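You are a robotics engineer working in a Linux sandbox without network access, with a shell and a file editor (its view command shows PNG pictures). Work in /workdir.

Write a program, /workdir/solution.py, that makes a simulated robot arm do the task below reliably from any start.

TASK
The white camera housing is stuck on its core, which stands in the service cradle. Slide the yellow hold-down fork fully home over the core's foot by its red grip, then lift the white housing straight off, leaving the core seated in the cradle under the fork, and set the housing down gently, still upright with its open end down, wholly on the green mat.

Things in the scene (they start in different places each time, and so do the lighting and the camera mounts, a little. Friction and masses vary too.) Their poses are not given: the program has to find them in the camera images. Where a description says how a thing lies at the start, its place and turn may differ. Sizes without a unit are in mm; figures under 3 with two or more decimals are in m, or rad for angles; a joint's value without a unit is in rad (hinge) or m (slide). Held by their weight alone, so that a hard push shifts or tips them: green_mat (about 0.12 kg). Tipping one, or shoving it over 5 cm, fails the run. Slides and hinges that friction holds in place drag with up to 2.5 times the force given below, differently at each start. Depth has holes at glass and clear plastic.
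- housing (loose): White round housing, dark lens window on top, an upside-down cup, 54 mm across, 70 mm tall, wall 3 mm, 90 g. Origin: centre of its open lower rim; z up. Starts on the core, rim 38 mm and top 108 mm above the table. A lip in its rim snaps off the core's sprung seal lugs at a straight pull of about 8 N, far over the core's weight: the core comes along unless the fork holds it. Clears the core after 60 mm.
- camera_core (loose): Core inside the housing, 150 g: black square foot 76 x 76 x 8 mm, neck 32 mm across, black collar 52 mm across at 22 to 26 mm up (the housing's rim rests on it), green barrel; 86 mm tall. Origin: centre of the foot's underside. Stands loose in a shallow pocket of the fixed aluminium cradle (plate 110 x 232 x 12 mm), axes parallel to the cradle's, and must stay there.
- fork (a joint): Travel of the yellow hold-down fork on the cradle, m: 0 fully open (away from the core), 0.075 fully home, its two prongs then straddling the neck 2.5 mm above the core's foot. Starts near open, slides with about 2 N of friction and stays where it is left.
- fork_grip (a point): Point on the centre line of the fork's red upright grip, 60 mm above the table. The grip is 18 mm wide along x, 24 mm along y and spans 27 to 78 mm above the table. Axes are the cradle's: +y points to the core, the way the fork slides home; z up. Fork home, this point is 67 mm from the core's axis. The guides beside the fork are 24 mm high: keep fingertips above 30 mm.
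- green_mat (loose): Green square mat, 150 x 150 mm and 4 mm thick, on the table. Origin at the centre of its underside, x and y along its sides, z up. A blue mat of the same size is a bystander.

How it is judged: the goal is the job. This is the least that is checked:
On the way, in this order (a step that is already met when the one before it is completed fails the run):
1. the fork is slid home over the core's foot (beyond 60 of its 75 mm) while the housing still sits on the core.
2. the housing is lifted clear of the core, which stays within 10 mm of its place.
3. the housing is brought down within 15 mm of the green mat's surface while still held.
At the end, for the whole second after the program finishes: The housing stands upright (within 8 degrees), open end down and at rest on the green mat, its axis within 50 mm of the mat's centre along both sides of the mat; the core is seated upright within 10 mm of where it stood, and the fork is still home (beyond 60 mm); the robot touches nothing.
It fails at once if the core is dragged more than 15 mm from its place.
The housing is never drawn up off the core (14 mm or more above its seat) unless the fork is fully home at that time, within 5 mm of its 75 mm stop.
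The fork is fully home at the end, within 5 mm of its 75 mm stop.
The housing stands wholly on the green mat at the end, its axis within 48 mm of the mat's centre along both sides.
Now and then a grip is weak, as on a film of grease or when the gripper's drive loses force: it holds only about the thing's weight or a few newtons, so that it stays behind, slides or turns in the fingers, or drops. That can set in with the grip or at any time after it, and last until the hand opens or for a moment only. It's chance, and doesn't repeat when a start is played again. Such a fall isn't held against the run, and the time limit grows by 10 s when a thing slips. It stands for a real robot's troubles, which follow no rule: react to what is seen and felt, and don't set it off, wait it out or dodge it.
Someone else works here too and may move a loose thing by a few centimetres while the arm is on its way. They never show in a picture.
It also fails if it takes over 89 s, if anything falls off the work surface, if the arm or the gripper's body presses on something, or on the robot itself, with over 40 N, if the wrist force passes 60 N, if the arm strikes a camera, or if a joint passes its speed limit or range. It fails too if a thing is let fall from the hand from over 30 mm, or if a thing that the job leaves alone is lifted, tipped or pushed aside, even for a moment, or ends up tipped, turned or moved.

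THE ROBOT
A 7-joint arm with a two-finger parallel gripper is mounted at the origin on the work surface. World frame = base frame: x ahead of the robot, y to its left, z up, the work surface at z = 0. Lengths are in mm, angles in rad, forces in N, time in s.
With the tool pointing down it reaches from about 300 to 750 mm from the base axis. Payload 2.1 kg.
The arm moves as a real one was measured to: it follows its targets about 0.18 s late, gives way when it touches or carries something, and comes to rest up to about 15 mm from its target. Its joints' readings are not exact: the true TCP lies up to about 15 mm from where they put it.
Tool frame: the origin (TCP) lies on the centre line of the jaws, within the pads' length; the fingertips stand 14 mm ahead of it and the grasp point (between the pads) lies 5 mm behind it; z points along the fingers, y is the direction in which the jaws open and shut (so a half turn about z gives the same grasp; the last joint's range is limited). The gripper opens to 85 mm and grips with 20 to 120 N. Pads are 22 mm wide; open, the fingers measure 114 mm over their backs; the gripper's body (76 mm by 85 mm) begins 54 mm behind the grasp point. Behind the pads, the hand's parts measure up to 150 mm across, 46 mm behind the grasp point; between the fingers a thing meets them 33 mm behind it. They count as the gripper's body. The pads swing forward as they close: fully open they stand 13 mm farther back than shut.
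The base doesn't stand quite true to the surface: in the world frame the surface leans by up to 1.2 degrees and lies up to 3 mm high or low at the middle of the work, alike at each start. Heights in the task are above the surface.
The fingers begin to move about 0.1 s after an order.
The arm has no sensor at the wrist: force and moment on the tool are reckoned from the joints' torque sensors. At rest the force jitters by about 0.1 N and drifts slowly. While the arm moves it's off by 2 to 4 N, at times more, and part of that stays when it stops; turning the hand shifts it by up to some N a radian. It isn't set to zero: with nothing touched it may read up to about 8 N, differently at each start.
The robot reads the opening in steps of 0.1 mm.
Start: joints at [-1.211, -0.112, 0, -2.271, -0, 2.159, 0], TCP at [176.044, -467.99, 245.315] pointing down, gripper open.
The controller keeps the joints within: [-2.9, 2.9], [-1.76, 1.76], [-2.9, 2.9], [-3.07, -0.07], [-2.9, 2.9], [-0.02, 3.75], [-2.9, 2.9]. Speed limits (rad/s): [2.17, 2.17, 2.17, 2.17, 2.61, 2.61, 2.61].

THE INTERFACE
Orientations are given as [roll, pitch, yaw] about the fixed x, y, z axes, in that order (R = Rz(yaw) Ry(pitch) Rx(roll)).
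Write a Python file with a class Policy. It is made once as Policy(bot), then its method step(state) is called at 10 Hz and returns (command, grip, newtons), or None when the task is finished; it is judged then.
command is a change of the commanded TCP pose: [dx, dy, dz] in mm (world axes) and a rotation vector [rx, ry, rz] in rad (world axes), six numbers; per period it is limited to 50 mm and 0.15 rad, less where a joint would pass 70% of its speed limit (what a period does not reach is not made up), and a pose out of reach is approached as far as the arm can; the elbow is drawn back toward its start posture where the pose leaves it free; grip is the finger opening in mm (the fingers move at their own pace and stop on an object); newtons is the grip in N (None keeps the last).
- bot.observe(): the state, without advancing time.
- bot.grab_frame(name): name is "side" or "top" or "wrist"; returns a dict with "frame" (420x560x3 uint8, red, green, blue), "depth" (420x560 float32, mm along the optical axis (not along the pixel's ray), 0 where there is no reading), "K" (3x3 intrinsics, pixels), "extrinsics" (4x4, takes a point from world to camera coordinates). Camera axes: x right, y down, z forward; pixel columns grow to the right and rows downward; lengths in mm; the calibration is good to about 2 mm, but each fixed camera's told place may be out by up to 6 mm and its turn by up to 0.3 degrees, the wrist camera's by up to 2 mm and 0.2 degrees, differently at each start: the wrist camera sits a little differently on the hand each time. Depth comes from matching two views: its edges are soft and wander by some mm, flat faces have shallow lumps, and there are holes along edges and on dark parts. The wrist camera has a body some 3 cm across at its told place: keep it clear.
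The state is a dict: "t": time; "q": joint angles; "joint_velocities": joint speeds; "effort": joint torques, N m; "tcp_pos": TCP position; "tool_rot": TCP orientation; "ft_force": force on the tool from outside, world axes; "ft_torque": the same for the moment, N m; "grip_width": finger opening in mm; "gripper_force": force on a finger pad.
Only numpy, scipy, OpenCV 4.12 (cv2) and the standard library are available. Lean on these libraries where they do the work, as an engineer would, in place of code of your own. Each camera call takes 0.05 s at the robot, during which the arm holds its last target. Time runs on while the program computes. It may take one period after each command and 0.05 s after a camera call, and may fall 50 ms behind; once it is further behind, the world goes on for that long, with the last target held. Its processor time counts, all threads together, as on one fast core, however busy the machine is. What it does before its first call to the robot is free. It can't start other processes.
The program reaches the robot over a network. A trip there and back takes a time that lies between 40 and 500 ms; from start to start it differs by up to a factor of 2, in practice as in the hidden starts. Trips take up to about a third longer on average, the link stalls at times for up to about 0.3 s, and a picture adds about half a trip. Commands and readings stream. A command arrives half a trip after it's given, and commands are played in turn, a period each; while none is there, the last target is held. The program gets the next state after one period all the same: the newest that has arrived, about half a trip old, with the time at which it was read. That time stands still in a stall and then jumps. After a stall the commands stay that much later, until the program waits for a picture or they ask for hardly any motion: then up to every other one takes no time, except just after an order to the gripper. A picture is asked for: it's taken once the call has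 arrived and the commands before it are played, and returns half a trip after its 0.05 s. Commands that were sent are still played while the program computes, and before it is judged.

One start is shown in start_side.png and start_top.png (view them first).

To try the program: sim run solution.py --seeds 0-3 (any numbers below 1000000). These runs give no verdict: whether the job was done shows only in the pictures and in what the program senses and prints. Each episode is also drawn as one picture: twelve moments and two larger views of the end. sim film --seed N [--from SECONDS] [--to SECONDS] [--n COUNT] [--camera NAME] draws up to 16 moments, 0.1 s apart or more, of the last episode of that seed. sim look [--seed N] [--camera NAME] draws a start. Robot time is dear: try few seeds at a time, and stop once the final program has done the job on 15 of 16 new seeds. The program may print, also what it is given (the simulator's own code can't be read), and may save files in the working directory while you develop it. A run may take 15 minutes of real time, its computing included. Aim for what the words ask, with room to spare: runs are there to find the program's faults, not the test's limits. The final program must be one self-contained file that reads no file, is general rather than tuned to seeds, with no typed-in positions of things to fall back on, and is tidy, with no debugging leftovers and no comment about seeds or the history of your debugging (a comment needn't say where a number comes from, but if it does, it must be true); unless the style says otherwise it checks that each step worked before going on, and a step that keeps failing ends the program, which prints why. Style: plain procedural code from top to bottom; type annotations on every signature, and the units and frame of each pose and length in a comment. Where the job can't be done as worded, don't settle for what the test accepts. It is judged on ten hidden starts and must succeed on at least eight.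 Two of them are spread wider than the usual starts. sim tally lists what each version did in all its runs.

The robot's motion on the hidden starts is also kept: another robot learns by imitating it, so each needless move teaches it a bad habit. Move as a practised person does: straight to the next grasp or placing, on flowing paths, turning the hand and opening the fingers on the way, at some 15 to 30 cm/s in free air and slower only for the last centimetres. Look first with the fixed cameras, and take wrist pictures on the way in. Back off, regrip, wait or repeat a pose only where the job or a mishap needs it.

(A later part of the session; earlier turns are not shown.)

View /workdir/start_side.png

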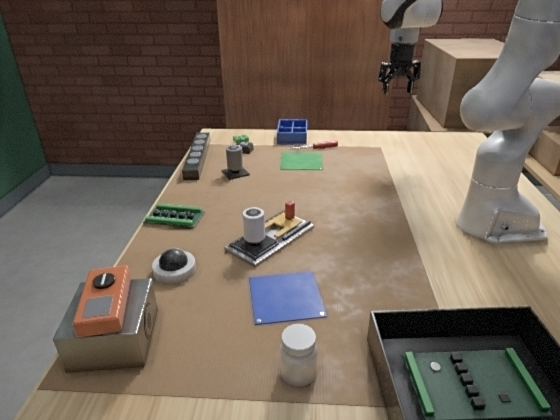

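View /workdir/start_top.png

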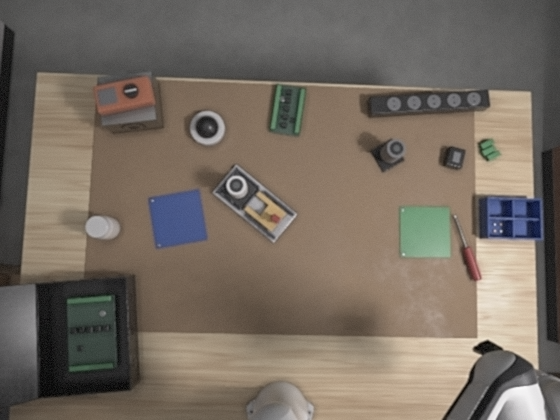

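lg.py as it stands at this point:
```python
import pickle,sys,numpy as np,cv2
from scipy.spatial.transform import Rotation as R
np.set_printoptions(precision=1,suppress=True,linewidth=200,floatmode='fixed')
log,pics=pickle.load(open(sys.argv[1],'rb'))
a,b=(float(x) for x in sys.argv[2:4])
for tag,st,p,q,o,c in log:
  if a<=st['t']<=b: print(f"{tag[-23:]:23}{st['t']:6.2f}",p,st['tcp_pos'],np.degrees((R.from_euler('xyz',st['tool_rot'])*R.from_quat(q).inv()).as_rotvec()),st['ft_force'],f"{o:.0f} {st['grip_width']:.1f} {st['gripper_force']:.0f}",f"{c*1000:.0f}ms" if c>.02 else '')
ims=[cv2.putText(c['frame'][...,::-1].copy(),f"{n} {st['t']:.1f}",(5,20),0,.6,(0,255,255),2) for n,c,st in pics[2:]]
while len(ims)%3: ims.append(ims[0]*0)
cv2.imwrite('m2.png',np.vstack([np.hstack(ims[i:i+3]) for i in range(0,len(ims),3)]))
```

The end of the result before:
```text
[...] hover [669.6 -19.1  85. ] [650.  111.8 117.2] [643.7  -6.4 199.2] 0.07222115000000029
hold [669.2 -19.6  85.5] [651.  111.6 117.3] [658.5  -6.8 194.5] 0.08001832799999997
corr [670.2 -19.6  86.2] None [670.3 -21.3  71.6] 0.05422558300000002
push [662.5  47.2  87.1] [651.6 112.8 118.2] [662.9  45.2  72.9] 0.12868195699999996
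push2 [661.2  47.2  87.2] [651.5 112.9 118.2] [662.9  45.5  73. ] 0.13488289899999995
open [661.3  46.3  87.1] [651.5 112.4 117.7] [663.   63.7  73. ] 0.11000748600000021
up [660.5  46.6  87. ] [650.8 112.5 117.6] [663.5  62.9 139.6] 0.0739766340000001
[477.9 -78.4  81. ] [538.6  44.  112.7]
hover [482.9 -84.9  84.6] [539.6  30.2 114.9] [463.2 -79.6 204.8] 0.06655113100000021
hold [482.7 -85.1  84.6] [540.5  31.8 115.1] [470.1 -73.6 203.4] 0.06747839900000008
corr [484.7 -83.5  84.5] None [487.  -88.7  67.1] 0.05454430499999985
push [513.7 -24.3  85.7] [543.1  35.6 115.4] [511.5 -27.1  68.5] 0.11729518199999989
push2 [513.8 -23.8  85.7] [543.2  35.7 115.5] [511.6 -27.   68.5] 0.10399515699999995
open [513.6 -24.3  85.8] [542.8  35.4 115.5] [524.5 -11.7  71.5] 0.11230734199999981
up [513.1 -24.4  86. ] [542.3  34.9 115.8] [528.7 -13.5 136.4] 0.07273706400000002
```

```bash
cd /workdir; cat solution.py harness.txt > dev.py; sim run dev.py --seeds 0-2
```

```text
seed 0: ran (18.18 s)
  peaks (forces smoothed over 0.04 s; joint_speed as a share of its limit): {'wrist_N': 11.35, 'joint_speed': 0.43}
  printed:
    placed [-8.29132197  6.6202549  69.15249462]
    /workdir/d/r1799215891.545.pkl
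seed 1: ran (19.94 s)
  peaks (forces smoothed over 0.04 s; joint_speed as a share of its limit): {'wrist_N': 11.12, 'joint_speed': 0.27}
  printed:
    placed [-6.86723099  0.49535628 68.84490833]
    /workdir/d/r1799215893.181.pkl
seed 2: ran (19.2 s)
  peaks (forces smoothed over 0.04 s; joint_speed as a share of its limit): {'wrist_N': 11.86, 'joint_speed': 0.36}; upsets: ['green_mat was moved 19 mm at 13.2 s']
  printed:
    placed [-10.98473539  -2.97249234  68.91795124]
    /workdir/d/r1799215891.111.pkl
seed 0 drawn, picture: /workdir/pics/film_15_0.png
seed 1 drawn, picture: /workdir/pics/film_15_1.png
seed 2 drawn, picture: /workdir/pics/film_15_2.png
3 run
```

```bash
cd /workdir; python3 lg.py d/r1799215891.545.pkl 2 20
```

View /workdir/m2.png

View /workdir/pics/film_15_2.png

```text
slide_f/move             2.02 [ 388.8 -193.6  196.7] [ 305.7 -313.4  217.2] [ 1.0  0.8 19.6] [ 1.8  2.2 -3.8] 52 51.9 0 
slide_f/move             2.16 [ 405.6 -171.9  192.8] [ 328.7 -281.9  211.6] [ 0.9  0.8 17.2] [ 4.2  2.4 -4.6] 52 51.9 0 
slide_f/move             2.26 [ 422.4 -150.1  188.9] [ 342.4 -262.5  208.1] [ 0.7  0.9 16.5] [ 2.2  1.3 -4.2] 52 51.9 0 
slide_f/move             2.32 [ 437.3 -130.8  185.4] [ 350.1 -251.7  206.3] [ 0.7  0.9 16.2] [ 2.9  0.3 -4.5] 52 51.9 0 
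slide_f/move             2.44 [ 448.7 -116.2  182.8] [ 367.4 -226.8  203.6] [ 0.4  0.8 13.3] [ 3.4  0.8 -4.8] 52 51.9 0 
slide_f/move             2.55 [ 456.4 -106.1  181.0] [ 383.3 -203.1  201.7] [-0.1  0.8 10.5] [ 4.4  0.3 -3.8] 52 51.9 0 
slide_f/move             2.63 [ 457.3 -105.4  178.6] [ 395.0 -184.1  199.0] [-0.5  0.7  8.4] [ 4.8  0.2 -3.7] 52 51.9 0 106ms
slide_f/move             3.18 [ 459.8 -103.3  171.9] [ 448.0 -101.9  181.6] [0.4 0.1 1.0] [ 4.0  0.0 -4.1] 52 51.9 0 
slide_f/move             3.27 [464.0 -99.9 160.5] [ 448.9 -101.8  181.0] [0.6 0.2 0.8] [ 3.9  0.5 -3.0] 52 51.9 0 
slide_f/move             3.34 [469.7 -95.2 144.8] [ 449.3 -101.8  180.8] [0.7 0.3 0.7] [ 3.3  0.6 -3.6] 52 51.9 0 
slide_f/move             3.45 [475.6 -90.3 128.2] [ 449.5 -101.9  180.8] [0.7 0.4 0.6] [ 2.7  0.6 -3.3] 52 51.9 0 
slide_f/move             3.58 [479.5 -87.1 112.5] [ 450.4 -102.4  179.4] [0.6 0.4 0.5] [ 3.1  0.7 -3.3] 52 51.9 0 
slide_f/move             3.63 [481.3 -85.6  99.2] [ 451.4 -102.1  177.8] [0.5 0.4 0.5] [ 3.8 -0.7 -4.0] 52 51.9 0 
slide_f/move             3.78 [481.9 -85.1  87.2] [456.4 -98.9 167.0] [0.3 0.4 0.6] [ 3.7  0.1 -2.8] 52 51.9 0 
slide_f/move             3.88 [481.9 -85.1  79.8] [461.0 -95.2 154.8] [0.2 0.3 0.6] [ 5.0 -0.1 -3.1] 52 51.9 0 
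slide_f/move             3.96 [481.9 -85.1  74.3] [464.5 -91.9 143.3] [0.1 0.4 0.7] [ 3.8  0.6 -2.8] 52 51.9 0 
slide_f/move             4.09 [481.9 -85.1  69.0] [469.2 -86.3 120.9] [0.2 0.4 0.7] [ 4.0  1.8 -4.2] 52 51.9 0 
slide_f/move             4.17 [481.9 -85.1  66.4] [470.7 -84.3 108.9] [0.4 0.5 0.7] [ 3.4  1.4 -4.8] 52 51.9 0 
de_f/grasp/come_to/hold  4.28 [481.9 -85.1  66.4] [472.0 -82.8  92.9] [0.5 0.5 0.6] [ 3.8  1.0 -5.1] 52 51.9 0 
de_f/grasp/come_to/hold  4.39 [481.9 -85.1  66.4] [472.3 -82.5  82.5] [0.7 0.6 0.6] [ 3.7  0.7 -4.7] 52 51.9 0 
de_f/grasp/come_to/hold  4.50 [481.9 -85.1  66.4] [472.8 -82.7  76.1] [0.7 0.5 0.5] [ 4.2 -0.1 -3.3] 52 51.9 0 
de_f/grasp/come_to/hold  4.58 [481.9 -85.1  66.4] [473.1 -82.8  73.0] [0.7 0.5 0.5] [ 4.0  0.8 -4.6] 52 51.9 0 
de_f/grasp/come_to/hold  4.68 [481.9 -85.1  66.4] [473.3 -82.6  69.6] [0.7 0.4 0.4] [ 3.3  0.7 -3.9] 52 51.9 0 
slide_f/grasp            4.79 [490.4 -87.7  64.8] [473.5 -82.6  68.0] [0.7 0.5 0.5] [ 3.4  0.5 -4.4] 0 51.9 0 
slide_f/grasp/hold       4.86 [490.4 -87.7  64.8] [473.6 -82.7  67.8] [0.6 0.5 0.5] [ 3.6  0.2 -4.3] 0 51.9 0 
slide_f/grasp/hold       5.00 [490.4 -87.7  64.8] [474.1 -83.1  67.8] [0.4 0.5 0.5] [ 3.0  0.8 -4.6] 0 51.9 0 
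slide_f/grasp/hold       5.10 [490.4 -87.7  64.8] [474.3 -83.4  67.8] [0.3 0.5 0.6] [ 3.4  0.5 -4.0] 0 51.9 0 
slide_f/grasp/hold       5.18 [490.4 -87.7  64.8] [474.8 -83.7  67.8] [0.2 0.4 0.6] [ 2.0  0.1 -3.7] 0 49.5 0 
slide_f/grasp/hold       5.30 [490.4 -87.7  64.8] [478.7 -85.0  68.5] [0.1 0.2 0.6] [ 4.8  1.7 -5.0] 0 32.5 0 
slide_f/grasp/hold       5.38 [490.4 -87.7  64.8] [481.2 -85.8  68.4] [0.1 0.1 0.5] [ 8.2 -3.6 -2.5] 0 19.9 4 
slide_f/grasp/hold       5.49 [490.4 -87.7  64.8] [482.5 -86.5  68.7] [-0.0  0.1  0.5] [-0.2  0.8  1.8] 0 17.1 56 
slide_f/push_fo/move     5.59 [491.4 -85.0  65.0] [482.5 -86.5  68.6] [-0.1  0.1  0.6] [-2.5  1.0  4.4] 0 17.1 57 
slide_f/push_fo/move     5.66 [494.3 -77.4  65.4] [482.5 -86.5  68.7] [-0.2  0.1  0.6] [-2.0  1.2  4.6] 0 17.1 57 
slide_f/push_fo/move     5.79 [498.1 -67.5  65.9] [482.5 -86.5  68.7] [-0.3  0.1  0.7] [-1.8  1.5  4.9] 0 17.1 57 
slide_f/push_fo/move     5.90 [501.8 -57.7  66.4] [482.5 -86.5  68.7] [-0.3  0.1  0.6] [-2.0  1.6  4.8] 0 17.1 57 
slide_f/push_fo/move     5.99 [505.6 -47.8  66.9] [482.5 -86.5  68.7] [-0.4  0.1  0.6] [-2.0  1.0  4.5] 0 17.1 57 
slide_f/push_fo/move     6.10 [509.4 -38.0  67.4] [482.6 -86.3  68.7] [-0.4  0.2  0.6] [-3.0 -0.6  3.9] 0 17.1 57 
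slide_f/push_fo/move     6.20 [513.2 -28.1  67.9] [483.4 -84.4  68.9] [-0.5  0.2  0.7] [ 2.8 -4.2 -4.2] 0 17.1 55 
slide_f/push_fo/move     6.27 [516.8 -18.7  68.4] [485.0 -81.3  69.0] [-0.5  0.1  0.6] [ 0.5 -3.8 -3.2] 0 17.1 56 
slide_f/push_fo/move     6.35 [518.8 -13.4  68.6] [488.0 -75.2  69.1] [-0.5 -0.0  0.6] [ 2.3 -4.1 -2.4] 0 17.1 56 
slide_f/push_fo          6.50 [519.5 -12.1  68.6] [495.0 -60.7  69.4] [-0.5 -0.2  0.6] [ 2.8 -5.2 -3.5] 0 17.1 55 
slide_f/push_fo          6.60 [520.1 -10.7  68.6] [499.8 -50.7  69.6] [-0.4 -0.3  0.6] [ 4.4 -5.8 -3.6] 0 17.1 55 
slide_f/push_fo          6.68 [520.8  -9.4  68.6] [503.7 -42.7  69.7] [-0.4 -0.3  0.6] [ 4.5 -4.5 -4.9] 0 17.1 55 
slide_f/push_fo          6.78 [521.5  -8.0  68.6] [507.7 -34.4  69.8] [-0.3 -0.4  0.6] [ 4.4 -4.5 -4.3] 0 17.1 55 
slide_f/push_fo          6.88 [522.1  -6.7  68.6] [511.3 -27.2  70.0] [-0.3 -0.4  0.6] [ 4.6 -3.3 -3.9] 0 17.1 55 
slide_f/push_fo          6.95 [522.8  -5.3  68.6] [511.5 -26.9  70.0] [-0.4 -0.2  0.5] [ 2.3 -4.9 -2.1] 0 17.1 55 
slide_f/release          7.10 [517.2 -16.1  69.3] [511.5 -26.8  70.0] [-0.6 -0.1  0.5] [ 1.2 -6.4 -2.3] 0 17.1 56 
slide_f/release          7.19 [511.5 -26.8  70.0] [511.5 -26.8  70.0] [-0.6 -0.1  0.5] [ 1.4 -6.8 -2.6] 85 17.1 56 
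slide_f/release/hold     7.29 [511.5 -26.8  70.0] [511.5 -26.8  70.0] [-0.7 -0.0  0.5] [ 1.1 -7.4 -3.0] 85 17.1 56 
slide_f/release/hold     7.39 [511.5 -26.8  70.0] [511.6 -26.8  70.0] [-0.8  0.0  0.5] [ 1.1 -8.3 -3.1] 85 17.1 55 
move                     7.49 [512.5 -24.8  71.4] [511.5 -26.9  70.0] [-0.8  0.0  0.4] [ 1.6 -5.6 -1.6] 85 17.1 56 134ms
move                     8.02 [515.5 -18.8  75.5] [511.2 -27.4  69.6] [-0.6  0.1 -0.4] [ 5.0  0.7 -3.8] 85 81.9 0 
move                     8.12 [520.5  -8.8  81.9] [511.2 -27.3  69.6] [-0.6  0.1 -0.4] [ 5.0  1.2 -4.1] 85 85.0 0 
move                     8.21 [525.9   1.9  86.9] [511.2 -27.2  69.6] [-0.6  0.1 -0.4] [ 4.9  0.9 -3.6] 85 85.0 0 
move                     8.28 [530.0  10.1  89.4] [511.2 -27.0  69.6] [-0.5  0.1 -0.4] [ 4.4  0.7 -3.5] 85 85.0 0 
move                     8.40 [534.0  18.1  90.8] [511.4 -24.6  69.6] [-0.5  0.1 -0.3] [ 2.7  0.3 -4.2] 85 85.0 0 
move                     8.51 [538.1  26.3  91.4] [514.0 -18.5  71.3] [-0.4 -0.1  0.2] [ 4.2  1.1 -4.9] 85 85.0 0 
move                     8.62 [541.6  33.2  91.4] [519.0  -9.1  75.5] [-0.3 -0.2  0.8] [ 3.4 -0.9 -4.5] 85 85.0 0 
move                     8.72 [542.8  35.7  91.4] [524.1   0.8  80.3] [-0.3 -0.3  1.1] [ 4.8 -0.1 -4.4] 85 85.0 0 
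grasp/come_to/hold       8.82 [542.8  35.7  91.4] [528.7  10.7  84.8] [-0.3 -0.4  1.3] [ 3.8  0.9 -4.6] 85 85.0 0 
grasp/come_to/hold       8.93 [542.8  35.7  91.4] [532.0  19.0  88.3] [-0.3 -0.5  1.3] [ 4.3  0.5 -3.5] 85 85.0 0 
grasp/come_to/hold       9.00 [542.8  35.7  91.4] [534.0  24.7  90.5] [-0.4 -0.6  1.4] [ 3.2  0.3 -3.7] 85 85.0 0 
grasp/come_to/hold       9.12 [542.8  35.7  91.4] [536.1  31.4  92.8] [-0.4 -0.6  1.4] [ 3.8  0.4 -3.9] 85 85.0 0 
grasp                    9.22 [548.5  36.9  89.4] [537.1  34.4  93.4] [-0.4 -0.6  1.4] [ 3.2  0.3 -3.1] 0 85.0 0 
grasp/hold               9.32 [548.5  36.9  89.4] [537.4  34.8  93.1] [-0.4 -0.6  1.3] [ 3.9  0.8 -3.0] 0 85.0 0 
grasp/hold               9.43 [548.5  36.9  89.4] [537.5  34.0  92.5] [-0.4 -0.6  1.2] [ 3.2  0.1 -4.4] 0 85.0 0 
grasp/hold               9.52 [548.5  36.9  89.4] [537.6  33.3  92.2] [-0.4 -0.5  1.1] [ 4.3 -0.1 -4.9] 0 85.0 0 
grasp/hold               9.61 [548.5  36.9  89.4] [538.3  33.2  92.1] [-0.4 -0.6  1.1] [ 3.2 -0.4 -4.1] 0 79.4 0 
grasp/hold               9.72 [548.5  36.9  89.4] [540.8  33.9  91.8] [-0.4 -0.6  1.1] [ 3.8 -0.4 -4.5] 0 64.6 0 
grasp/hold               9.82 [548.5  36.9  89.4] [542.5  34.4  91.6] [-0.4 -0.6  1.1] [ 4.4  1.1 -2.9] 0 51.9 53 
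move                     9.89 [548.0  36.6  92.3] [543.4  34.6  92.1] [-0.4 -0.6  1.1] [ 3.5 -0.0 -3.7] 0 51.9 53 
move                     9.96 [547.0  36.1  98.1] [543.3  34.6  91.5] [-0.4 -0.5  1.0] [ 2.7 -0.8 -3.3] 0 51.9 53 
move                    10.07 [546.1  35.6 104.0] [543.5  34.6  91.5] [-0.4 -0.5  1.0] [ 2.4 -0.4 -1.7] 0 51.9 53 
move                    10.20 [545.3  35.2 109.9] [543.5  34.6  91.5] [-0.4 -0.5  0.9] [ 2.6 -0.1 -1.8] 0 51.9 53 
move                    10.31 [544.7  34.8 115.8] [543.6  34.6  91.5] [-0.4 -0.5  0.9] [ 3.4 -0.3 -3.3] 0 51.9 53 
move                    10.41 [544.1  34.4 123.7] [543.5  34.6  91.6] [-0.4 -0.5  0.8] [ 3.5  0.4 -4.6] 0 51.9 53 
move                    10.51 [543.5  34.0 137.2] [543.4  34.5  92.0] [-0.4 -0.3  0.7] [ 3.4  1.4 -5.1] 0 51.9 53 
move                    10.62 [543.5  33.7 152.1] [543.5  34.2  93.8] [-0.4 -0.1  0.6] [ 4.0  0.7 -6.2] 0 51.9 53 
move                    10.72 [543.5  33.5 167.1] [543.1  33.8  96.6] [-0.4  0.1  0.4] [ 4.2  0.9 -8.8] 0 51.8 53 
move                    10.80 [543.5  33.0 181.9] [542.7  33.7  98.8] [-0.4  0.2  0.4] [  5.0   1.2 -10.9] 0 51.8 53 
move                    10.93 [542.9  29.1 193.1] [542.5  33.4 105.4] [-0.5  0.3  0.2] [ 2.8  0.5 -8.9] 0 51.8 54 
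move                    11.03 [541.3  19.7 200.3] [543.7  32.6 118.8] [-0.6  0.2  0.1] [ 3.9  0.4 -6.4] 0 51.8 54 
move                    11.12 [538.0  -0.7 202.1] [545.0  32.0 135.3] [-0.7  0.0 -0.1] [ 3.0  0.4 -6.3] 0 51.8 54 
move                    11.18 [533.5 -27.7 202.1] [545.2  31.7 147.7] [-0.7 -0.1 -0.2] [ 4.3  0.7 -6.5] 0 51.8 54 
move                    11.32 [528.9 -55.4 202.1] [544.9  30.7 171.8] [-0.9 -0.2 -0.5] [ 2.9  0.2 -6.6] 0 51.8 54 
move                    11.39 [524.3 -83.0 202.1] [544.3  28.9 180.9] [-0.9 -0.3 -0.6] [ 4.7  1.6 -5.0] 0 51.8 54 
move                    11.47 [ 519.7 -110.6  202.1] [543.2  24.2 189.4] [-1.0 -0.3 -0.8] [ 4.3  2.6 -5.6] 0 51.8 54 
move                    11.62 [ 515.1 -138.2  202.1] [541.4   4.7 196.8] [-1.2 -0.2 -0.9] [ 3.9  2.9 -4.7] 0 51.8 54 
move                    11.68 [ 510.5 -165.8  202.1] [540.7 -10.8 198.0] [-1.2 -0.1 -0.9] [ 5.0  2.8 -4.0] 0 51.8 54 
move                    11.81 [ 505.9 -193.4  202.1] [538.2 -47.2 198.0] [-1.3  0.1 -1.2] [ 4.0  1.0 -5.6] 0 51.8 54 
move                    11.91 [ 501.3 -221.0  202.1] [534.0 -78.2 197.5] [-1.3  0.2 -1.3] [ 4.5  1.6 -5.2] 0 51.8 54 
move                    12.02 [ 496.7 -248.6  202.1] [ 528.2 -110.2  197.3] [-1.3  0.3 -1.4] [ 3.9 -1.0 -5.6] 0 51.8 54 
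move                    12.10 [ 493.0 -270.9  198.5] [ 522.8 -133.5  197.4] [-1.3  0.4 -1.4] [ 4.1  0.4 -5.2] 0 51.8 54 
move                    12.18 [ 490.7 -284.8  187.9] [ 516.6 -155.7  197.5] [-1.3  0.5 -1.4] [ 4.7  1.3 -5.6] 0 51.8 54 
move                    12.32 [ 489.0 -295.2  171.4] [ 504.4 -192.1  197.7] [-1.2  0.5 -1.4] [ 3.0  2.1 -5.1] 0 51.8 54 
move                    12.43 [ 487.3 -305.1  154.2] [ 496.3 -217.6  199.0] [-1.1  0.3 -1.4] [ 5.5  1.0 -5.7] 0 51.8 54 
move                    12.48 [ 485.7 -315.1  136.9] [ 492.5 -232.5  199.9] [-1.1  0.2 -1.4] [ 5.8  1.1 -4.2] 0 51.8 54 
move                    12.62 [ 484.1 -324.8  119.9] [ 484.9 -262.7  198.6] [-1.0  0.1 -1.4] [ 3.0 -0.5 -4.1] 0 51.8 54 
move                    12.71 [ 482.8 -332.3  107.0] [ 480.6 -277.1  192.4] [-0.8  0.4 -1.4] [ 4.6  0.3 -3.3] 0 51.8 54 
move                    12.81 [ 482.1 -336.8   99.2] [ 478.4 -287.9  179.8] [-0.6  0.6 -1.3] [ 4.0  1.0 -3.6] 0 51.8 54 
set_dow/move            12.92 [ 482.1 -337.3   96.6] [ 477.1 -297.3  161.2] [-0.5  0.7 -1.1] [ 3.7 -0.4 -4.6] 0 51.8 54 102ms
set_dow/move            13.38 [ 482.2 -338.9   89.2] [ 471.1 -331.8   95.6] [-0.5  1.4 -1.0] [ 3.8  0.6 -6.3] 0 51.8 54 
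set_dow/move            13.52 [ 482.4 -341.2   77.2] [ 472.7 -332.7   95.1] [-0.5  1.4 -0.9] [ 2.9  1.8 -4.4] 0 51.8 54 
set_dow/move            13.61 [ 482.5 -342.6   67.2] [ 474.5 -332.7   96.2] [-0.6  1.2 -0.8] [ 4.3  0.3 -4.8] 0 51.8 54 
set_dow/move            13.72 [ 482.5 -343.2   62.1] [ 475.5 -332.4   96.6] [-0.6  1.1 -0.8] [ 4.4  0.1 -5.8] 0 51.8 54 
set_dow/move            13.82 [ 482.5 -343.5   58.9] [ 475.6 -332.2   95.5] [-0.5  1.1 -0.8] [ 4.0  0.8 -4.9] 0 51.8 54 
set_dow/move            13.87 [ 482.5 -343.8   55.7] [ 475.5 -332.5   94.2] [-0.5  1.1 -0.8] [ 2.9  1.8 -3.3] 0 51.8 54 
set_dow/move            14.03 [ 482.6 -344.2   52.5] [ 474.7 -334.8   82.0] [-0.5  1.1 -0.8] [ 4.0  0.8 -5.0] 0 51.8 54 
set_dow/move            14.10 [ 482.6 -344.4   50.2] [ 473.8 -335.7   73.8] [-0.5  1.2 -0.8] [ 4.0  0.4 -4.2] 0 51.8 54 
set_dow                 14.21 [ 482.6 -344.4   49.4] [ 473.0 -336.6   63.7] [-0.5  1.3 -0.8] [ 3.7  1.1 -5.9] 0 51.8 54 
set_dow                 14.32 [ 482.6 -344.4   48.6] [ 473.2 -337.1   57.2] [-0.4  1.3 -0.8] [ 4.1  0.3 -5.7] 0 51.8 54 
set_dow                 14.41 [ 482.6 -344.4   47.8] [ 473.7 -337.3   54.7] [-0.4  1.3 -0.9] [ 4.6 -0.1 -4.6] 0 51.8 54 
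set_dow                 14.49 [ 482.6 -344.4   47.0] [ 474.2 -337.5   53.1] [-0.3  1.2 -0.9] [ 4.4  0.3 -4.6] 0 51.8 54 
set_dow                 14.57 [ 482.6 -344.4   46.2] [ 474.8 -337.8   52.8] [-0.3  1.1 -0.9] [ 3.6  0.1 -4.7] 0 51.8 54 
set_dow/release         14.72 [ 478.9 -341.2   49.4] [ 475.3 -338.0   52.7] [-0.2  1.0 -1.0] [ 3.0  0.7 -3.8] 0 51.8 54 
set_dow/release         14.81 [ 475.3 -338.0   52.7] [ 475.4 -338.1   52.7] [-0.2  0.9 -1.0] [ 3.4  0.8 -2.8] 85 51.8 54 
set_dow/release/hold    14.88 [ 475.3 -338.0   52.7] [ 475.5 -338.1   52.6] [-0.1  0.8 -1.0] [ 3.4  0.4 -2.6] 85 51.8 54 
set_dow/release/hold    15.01 [ 475.3 -338.0   52.7] [ 475.7 -338.2   52.6] [-0.1  0.8 -1.1] [ 2.8  1.0 -1.7] 85 51.8 54 
set_dow/hold            15.11 [ 475.3 -338.0   52.7] [ 475.8 -338.2   52.6] [-0.0  0.7 -1.1] [ 2.5  0.5 -0.6] 85 51.8 54 
set_dow/move            15.22 [ 475.3 -338.0   55.4] [ 475.9 -338.0   52.5] [ 0.0  0.7 -1.1] [ 3.5 -0.2 -3.4] 85 57.8 0 
set_dow/move            15.28 [ 475.3 -338.0   63.2] [ 476.3 -337.5   52.4] [ 0.1  0.6 -1.1] [ 4.1 -0.1 -4.0] 85 66.0 0 
set_dow/move            15.41 [ 475.3 -338.0   76.1] [ 477.0 -336.4   52.3] [ 0.2  0.6 -1.0] [ 3.4 -0.1 -4.6] 85 82.9 0 
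set_dow/move            15.53 [ 475.3 -338.0   90.2] [ 477.3 -335.9   52.2] [ 0.2  0.5 -1.0] [ 3.1 -0.4 -4.8] 85 85.0 0 
set_dow/move            15.59 [ 475.3 -338.0  104.2] [ 477.4 -335.8   52.2] [ 0.3  0.5 -1.0] [ 3.6 -0.5 -4.3] 85 85.0 0 
set_dow/move            15.72 [ 475.3 -338.0  117.1] [ 477.5 -335.9   52.5] [ 0.3  0.4 -1.0] [ 4.9  0.8 -4.7] 85 85.0 0 
set_dow/move            15.82 [ 475.3 -338.0  125.0] [ 478.9 -336.7   56.2] [ 0.2  0.1 -1.0] [ 2.5 -0.0 -5.3] 85 85.0 0 
set_dow/move            15.90 [ 475.3 -338.0  127.7] [ 480.0 -337.2   62.1] [ 0.1 -0.1 -1.0] [ 4.0  1.0 -5.6] 85 85.0 0 
                        16.02 [ 475.3 -338.0  127.7] [ 480.9 -337.3   77.5] [ 0.1 -0.3 -0.9] [ 5.0 -0.6 -4.7] 85 85.0 0 80ms
```

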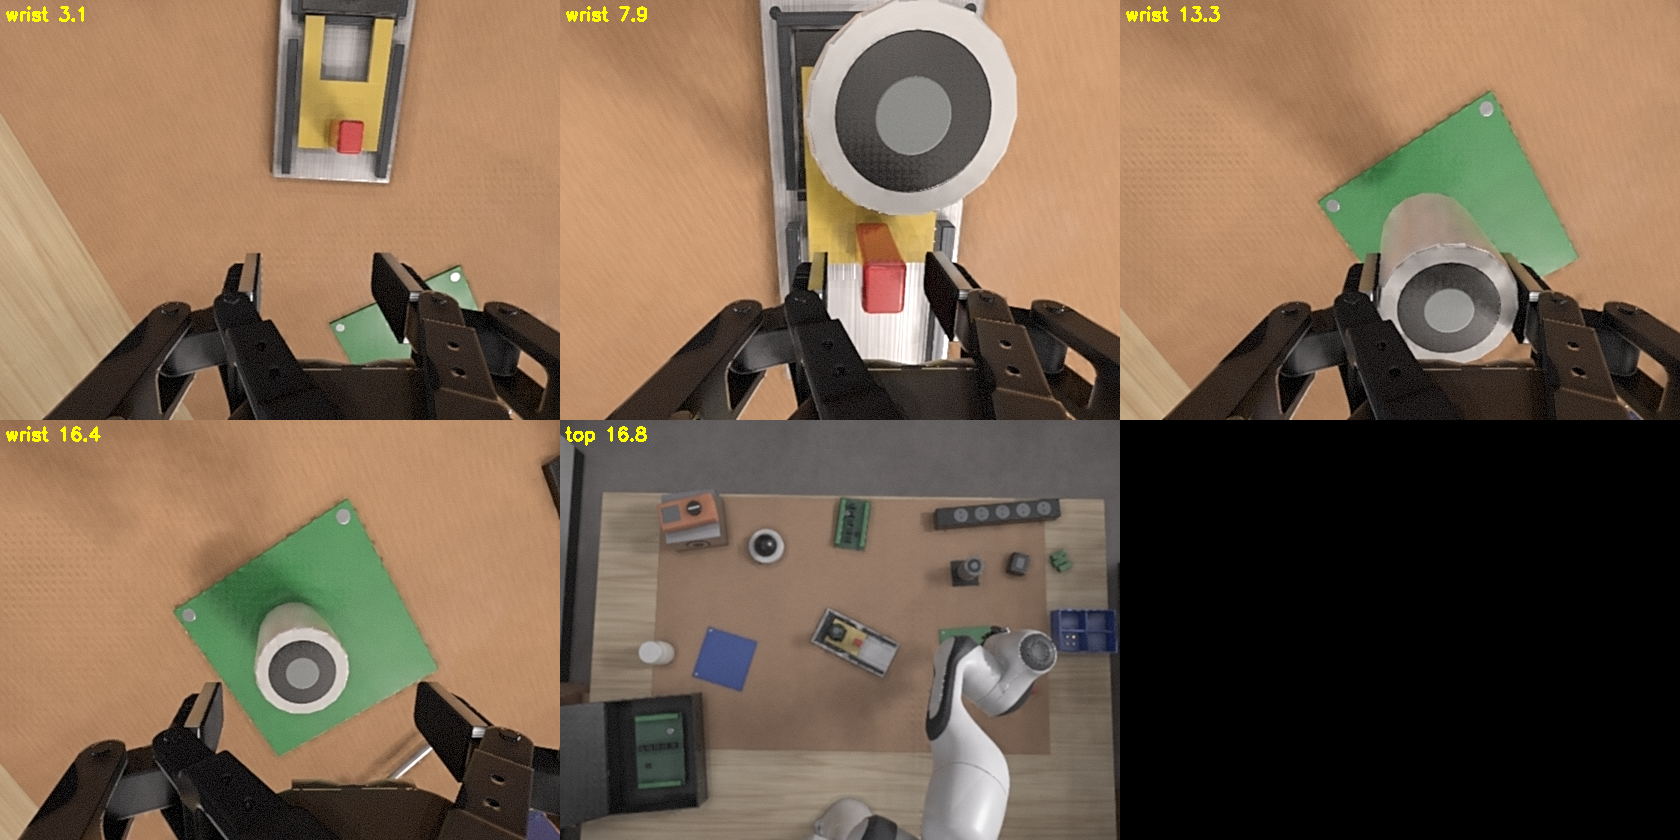

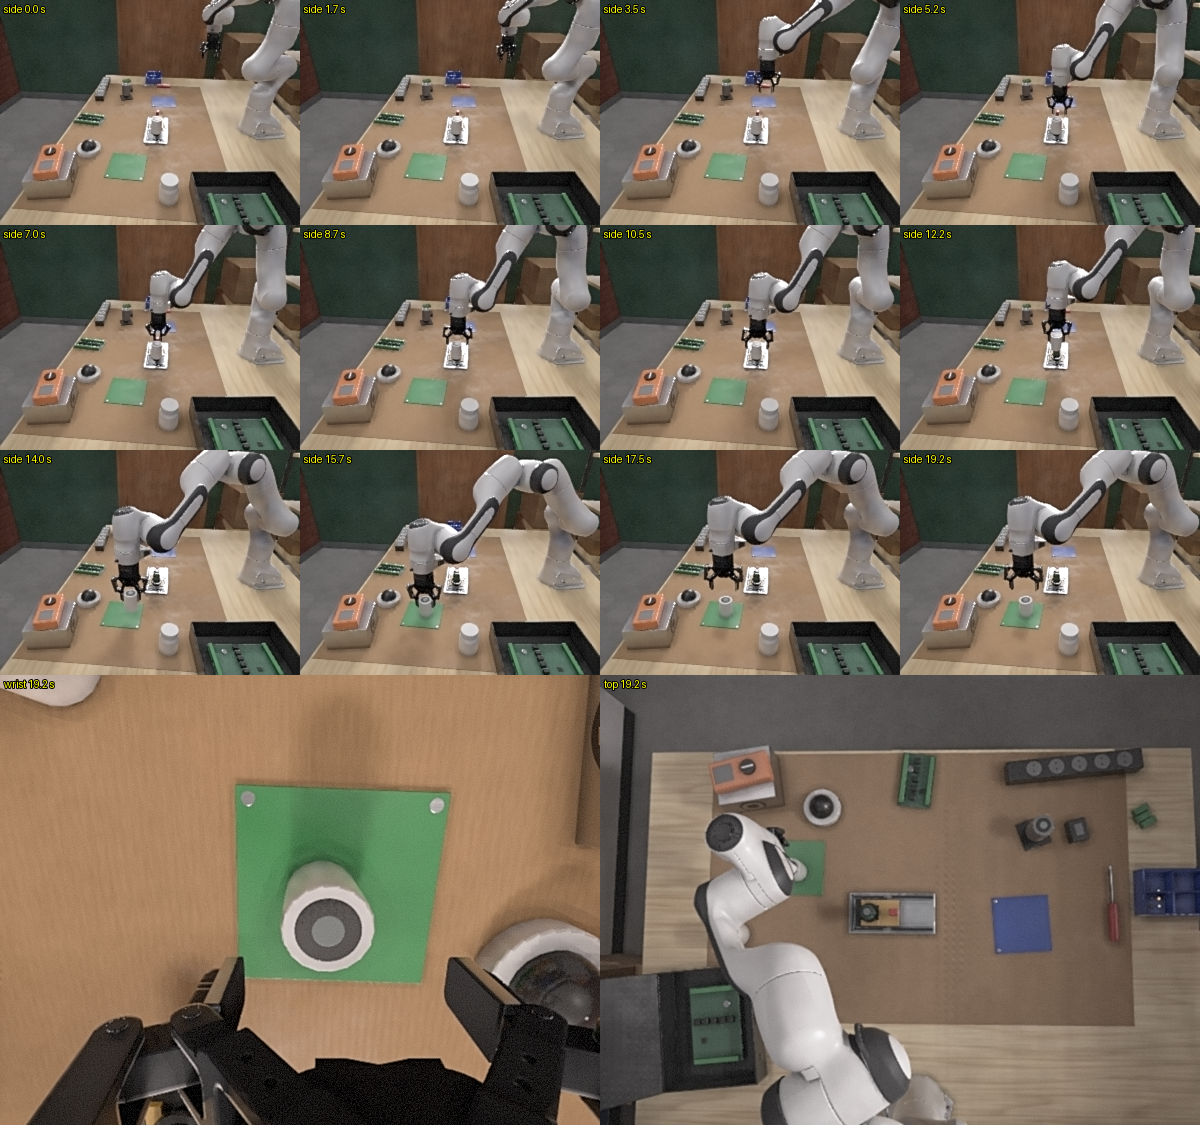

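```bash
cd /workdir; cat > k.py <<'E'
import pickle,glob,numpy as np
from scipy.spatial.transform import Rotation as R
np.set_printoptions(precision=2,suppress=True)
L=[(0,333,0),(0,0,-1),(0,316,1),(82.5,0,1),(-82.5,384,-1),(0,0,1),(88,0,1)]
def fk(q):
    T=np.eye(4)
    for (a,d,t),x in zip(L,q):
        A=np.eye(4);A[:3,:3]=R.from_euler('XZ',[t*np.pi/2,x]).as_matrix();A[:3,3]=[a,-t*d,d*(t==0)];T=T@A
    return T
for f in sorted(glob.glob('d/r*.pkl')):
    log,pics=pickle.load(open(f,'rb'))
    for l in log[::60]:
        st=l[1];T=fk(st['q']);print(st['q'],(np.linalg.inv(T)@[*st['tcp_pos'],1])[:3],R.from_matrix(T[:3,:3].T@R.from_euler('xyz',st['tool_rot']).as_matrix()).as_rotvec())
    ks=[i for i,l in enumerate(log) if l[5]>.04]
    for k,(n,c,st) in zip(ks[1:],pics[2:]): print('sag at pic',log[k-1][2]-st['tcp_pos'])
    for i,l in enumerate(log):
        if l[0].endswith('grasp') or (l[0].endswith('set_dow') and log[i+1][0]!=l[0]): print(l[0],log[i-1][2]-l[1]['tcp_pos'])
E
python3 k.py
```

```text
[-1.21 -0.11  0.   -2.27 -0.    2.16  0.  ] [  0.   -0.  266.4] [ 0. -0. -0.]
[-0.13  0.21  0.2  -2.41 -0.11  2.64  1.71] [ -0.    0.  266.4] [ 0. -0. -0.]
[ 0.43  0.59  0.1  -1.65 -0.06  2.25  2.09] [ -0.    0.  266.4] [-0. -0.  0.]
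sag at pic [11.7   0.23 -2.13]
sag at pic [0.16 0.64 0.31]
sag at pic [12.71  2.85  5.32]
sag at pic [-3.02  0.19  1.06]
slide_f/grasp [ 6.48 -1.27 -2.27]
grasp [1.92 2.1  3.71]
set_dow [11.01  2.72 -6.01]
[-1.21 -0.11  0.   -2.27 -0.    2.16  0.  ] [  0.   -0.  266.4] [ 0. -0. -0.]
[-0.22  0.23  0.17 -2.37 -0.11  2.61  2.05] [ -0.    0.  266.4] [-0. -0.  0.]
[-0.44  0.34 -0.17 -2.11  0.06  2.45  1.4 ] [ -0.    0.  266.4] [ 0. -0.  0.]
sag at pic [11.67 -1.55 -2.03]
sag at pic [0.27 0.57 0.37]
sag at pic [10.9  -7.83 -1.16]
sag at pic [-4.48 -1.96  3.75]
slide_f/grasp [ 8.43 -2.57 -1.6 ]
grasp [ 5.73  1.23 -2.  ]
set_dow [ 7.78 -6.61 -5.89]
[-1.21 -0.11  0.   -2.27  0.    2.16 -0.  ] [  0.   -0.  266.4] [ 0. -0. -0.]
[-0.12  0.62  0.1  -1.74 -0.11  2.37  1.47] [ -0.   -0.  266.4] [ 0. -0.  0.]
[ 0.21  0.38  0.04 -1.74 -0.04  2.15  1.67] [ -0.    0.  266.4] [ 0. -0. -0.]
sag at pic [ 9.33 -7.   -0.38]
sag at pic [0.06 0.72 0.15]
sag at pic [ 3.91 -1.97  4.25]
sag at pic [-1.75 -0.53  1.03]
slide_f/grasp [ 9.7   0.77 -3.61]
grasp [-6.35 -1.78  2.54]
set_dow [ 5.6  -0.83 -5.67]
```

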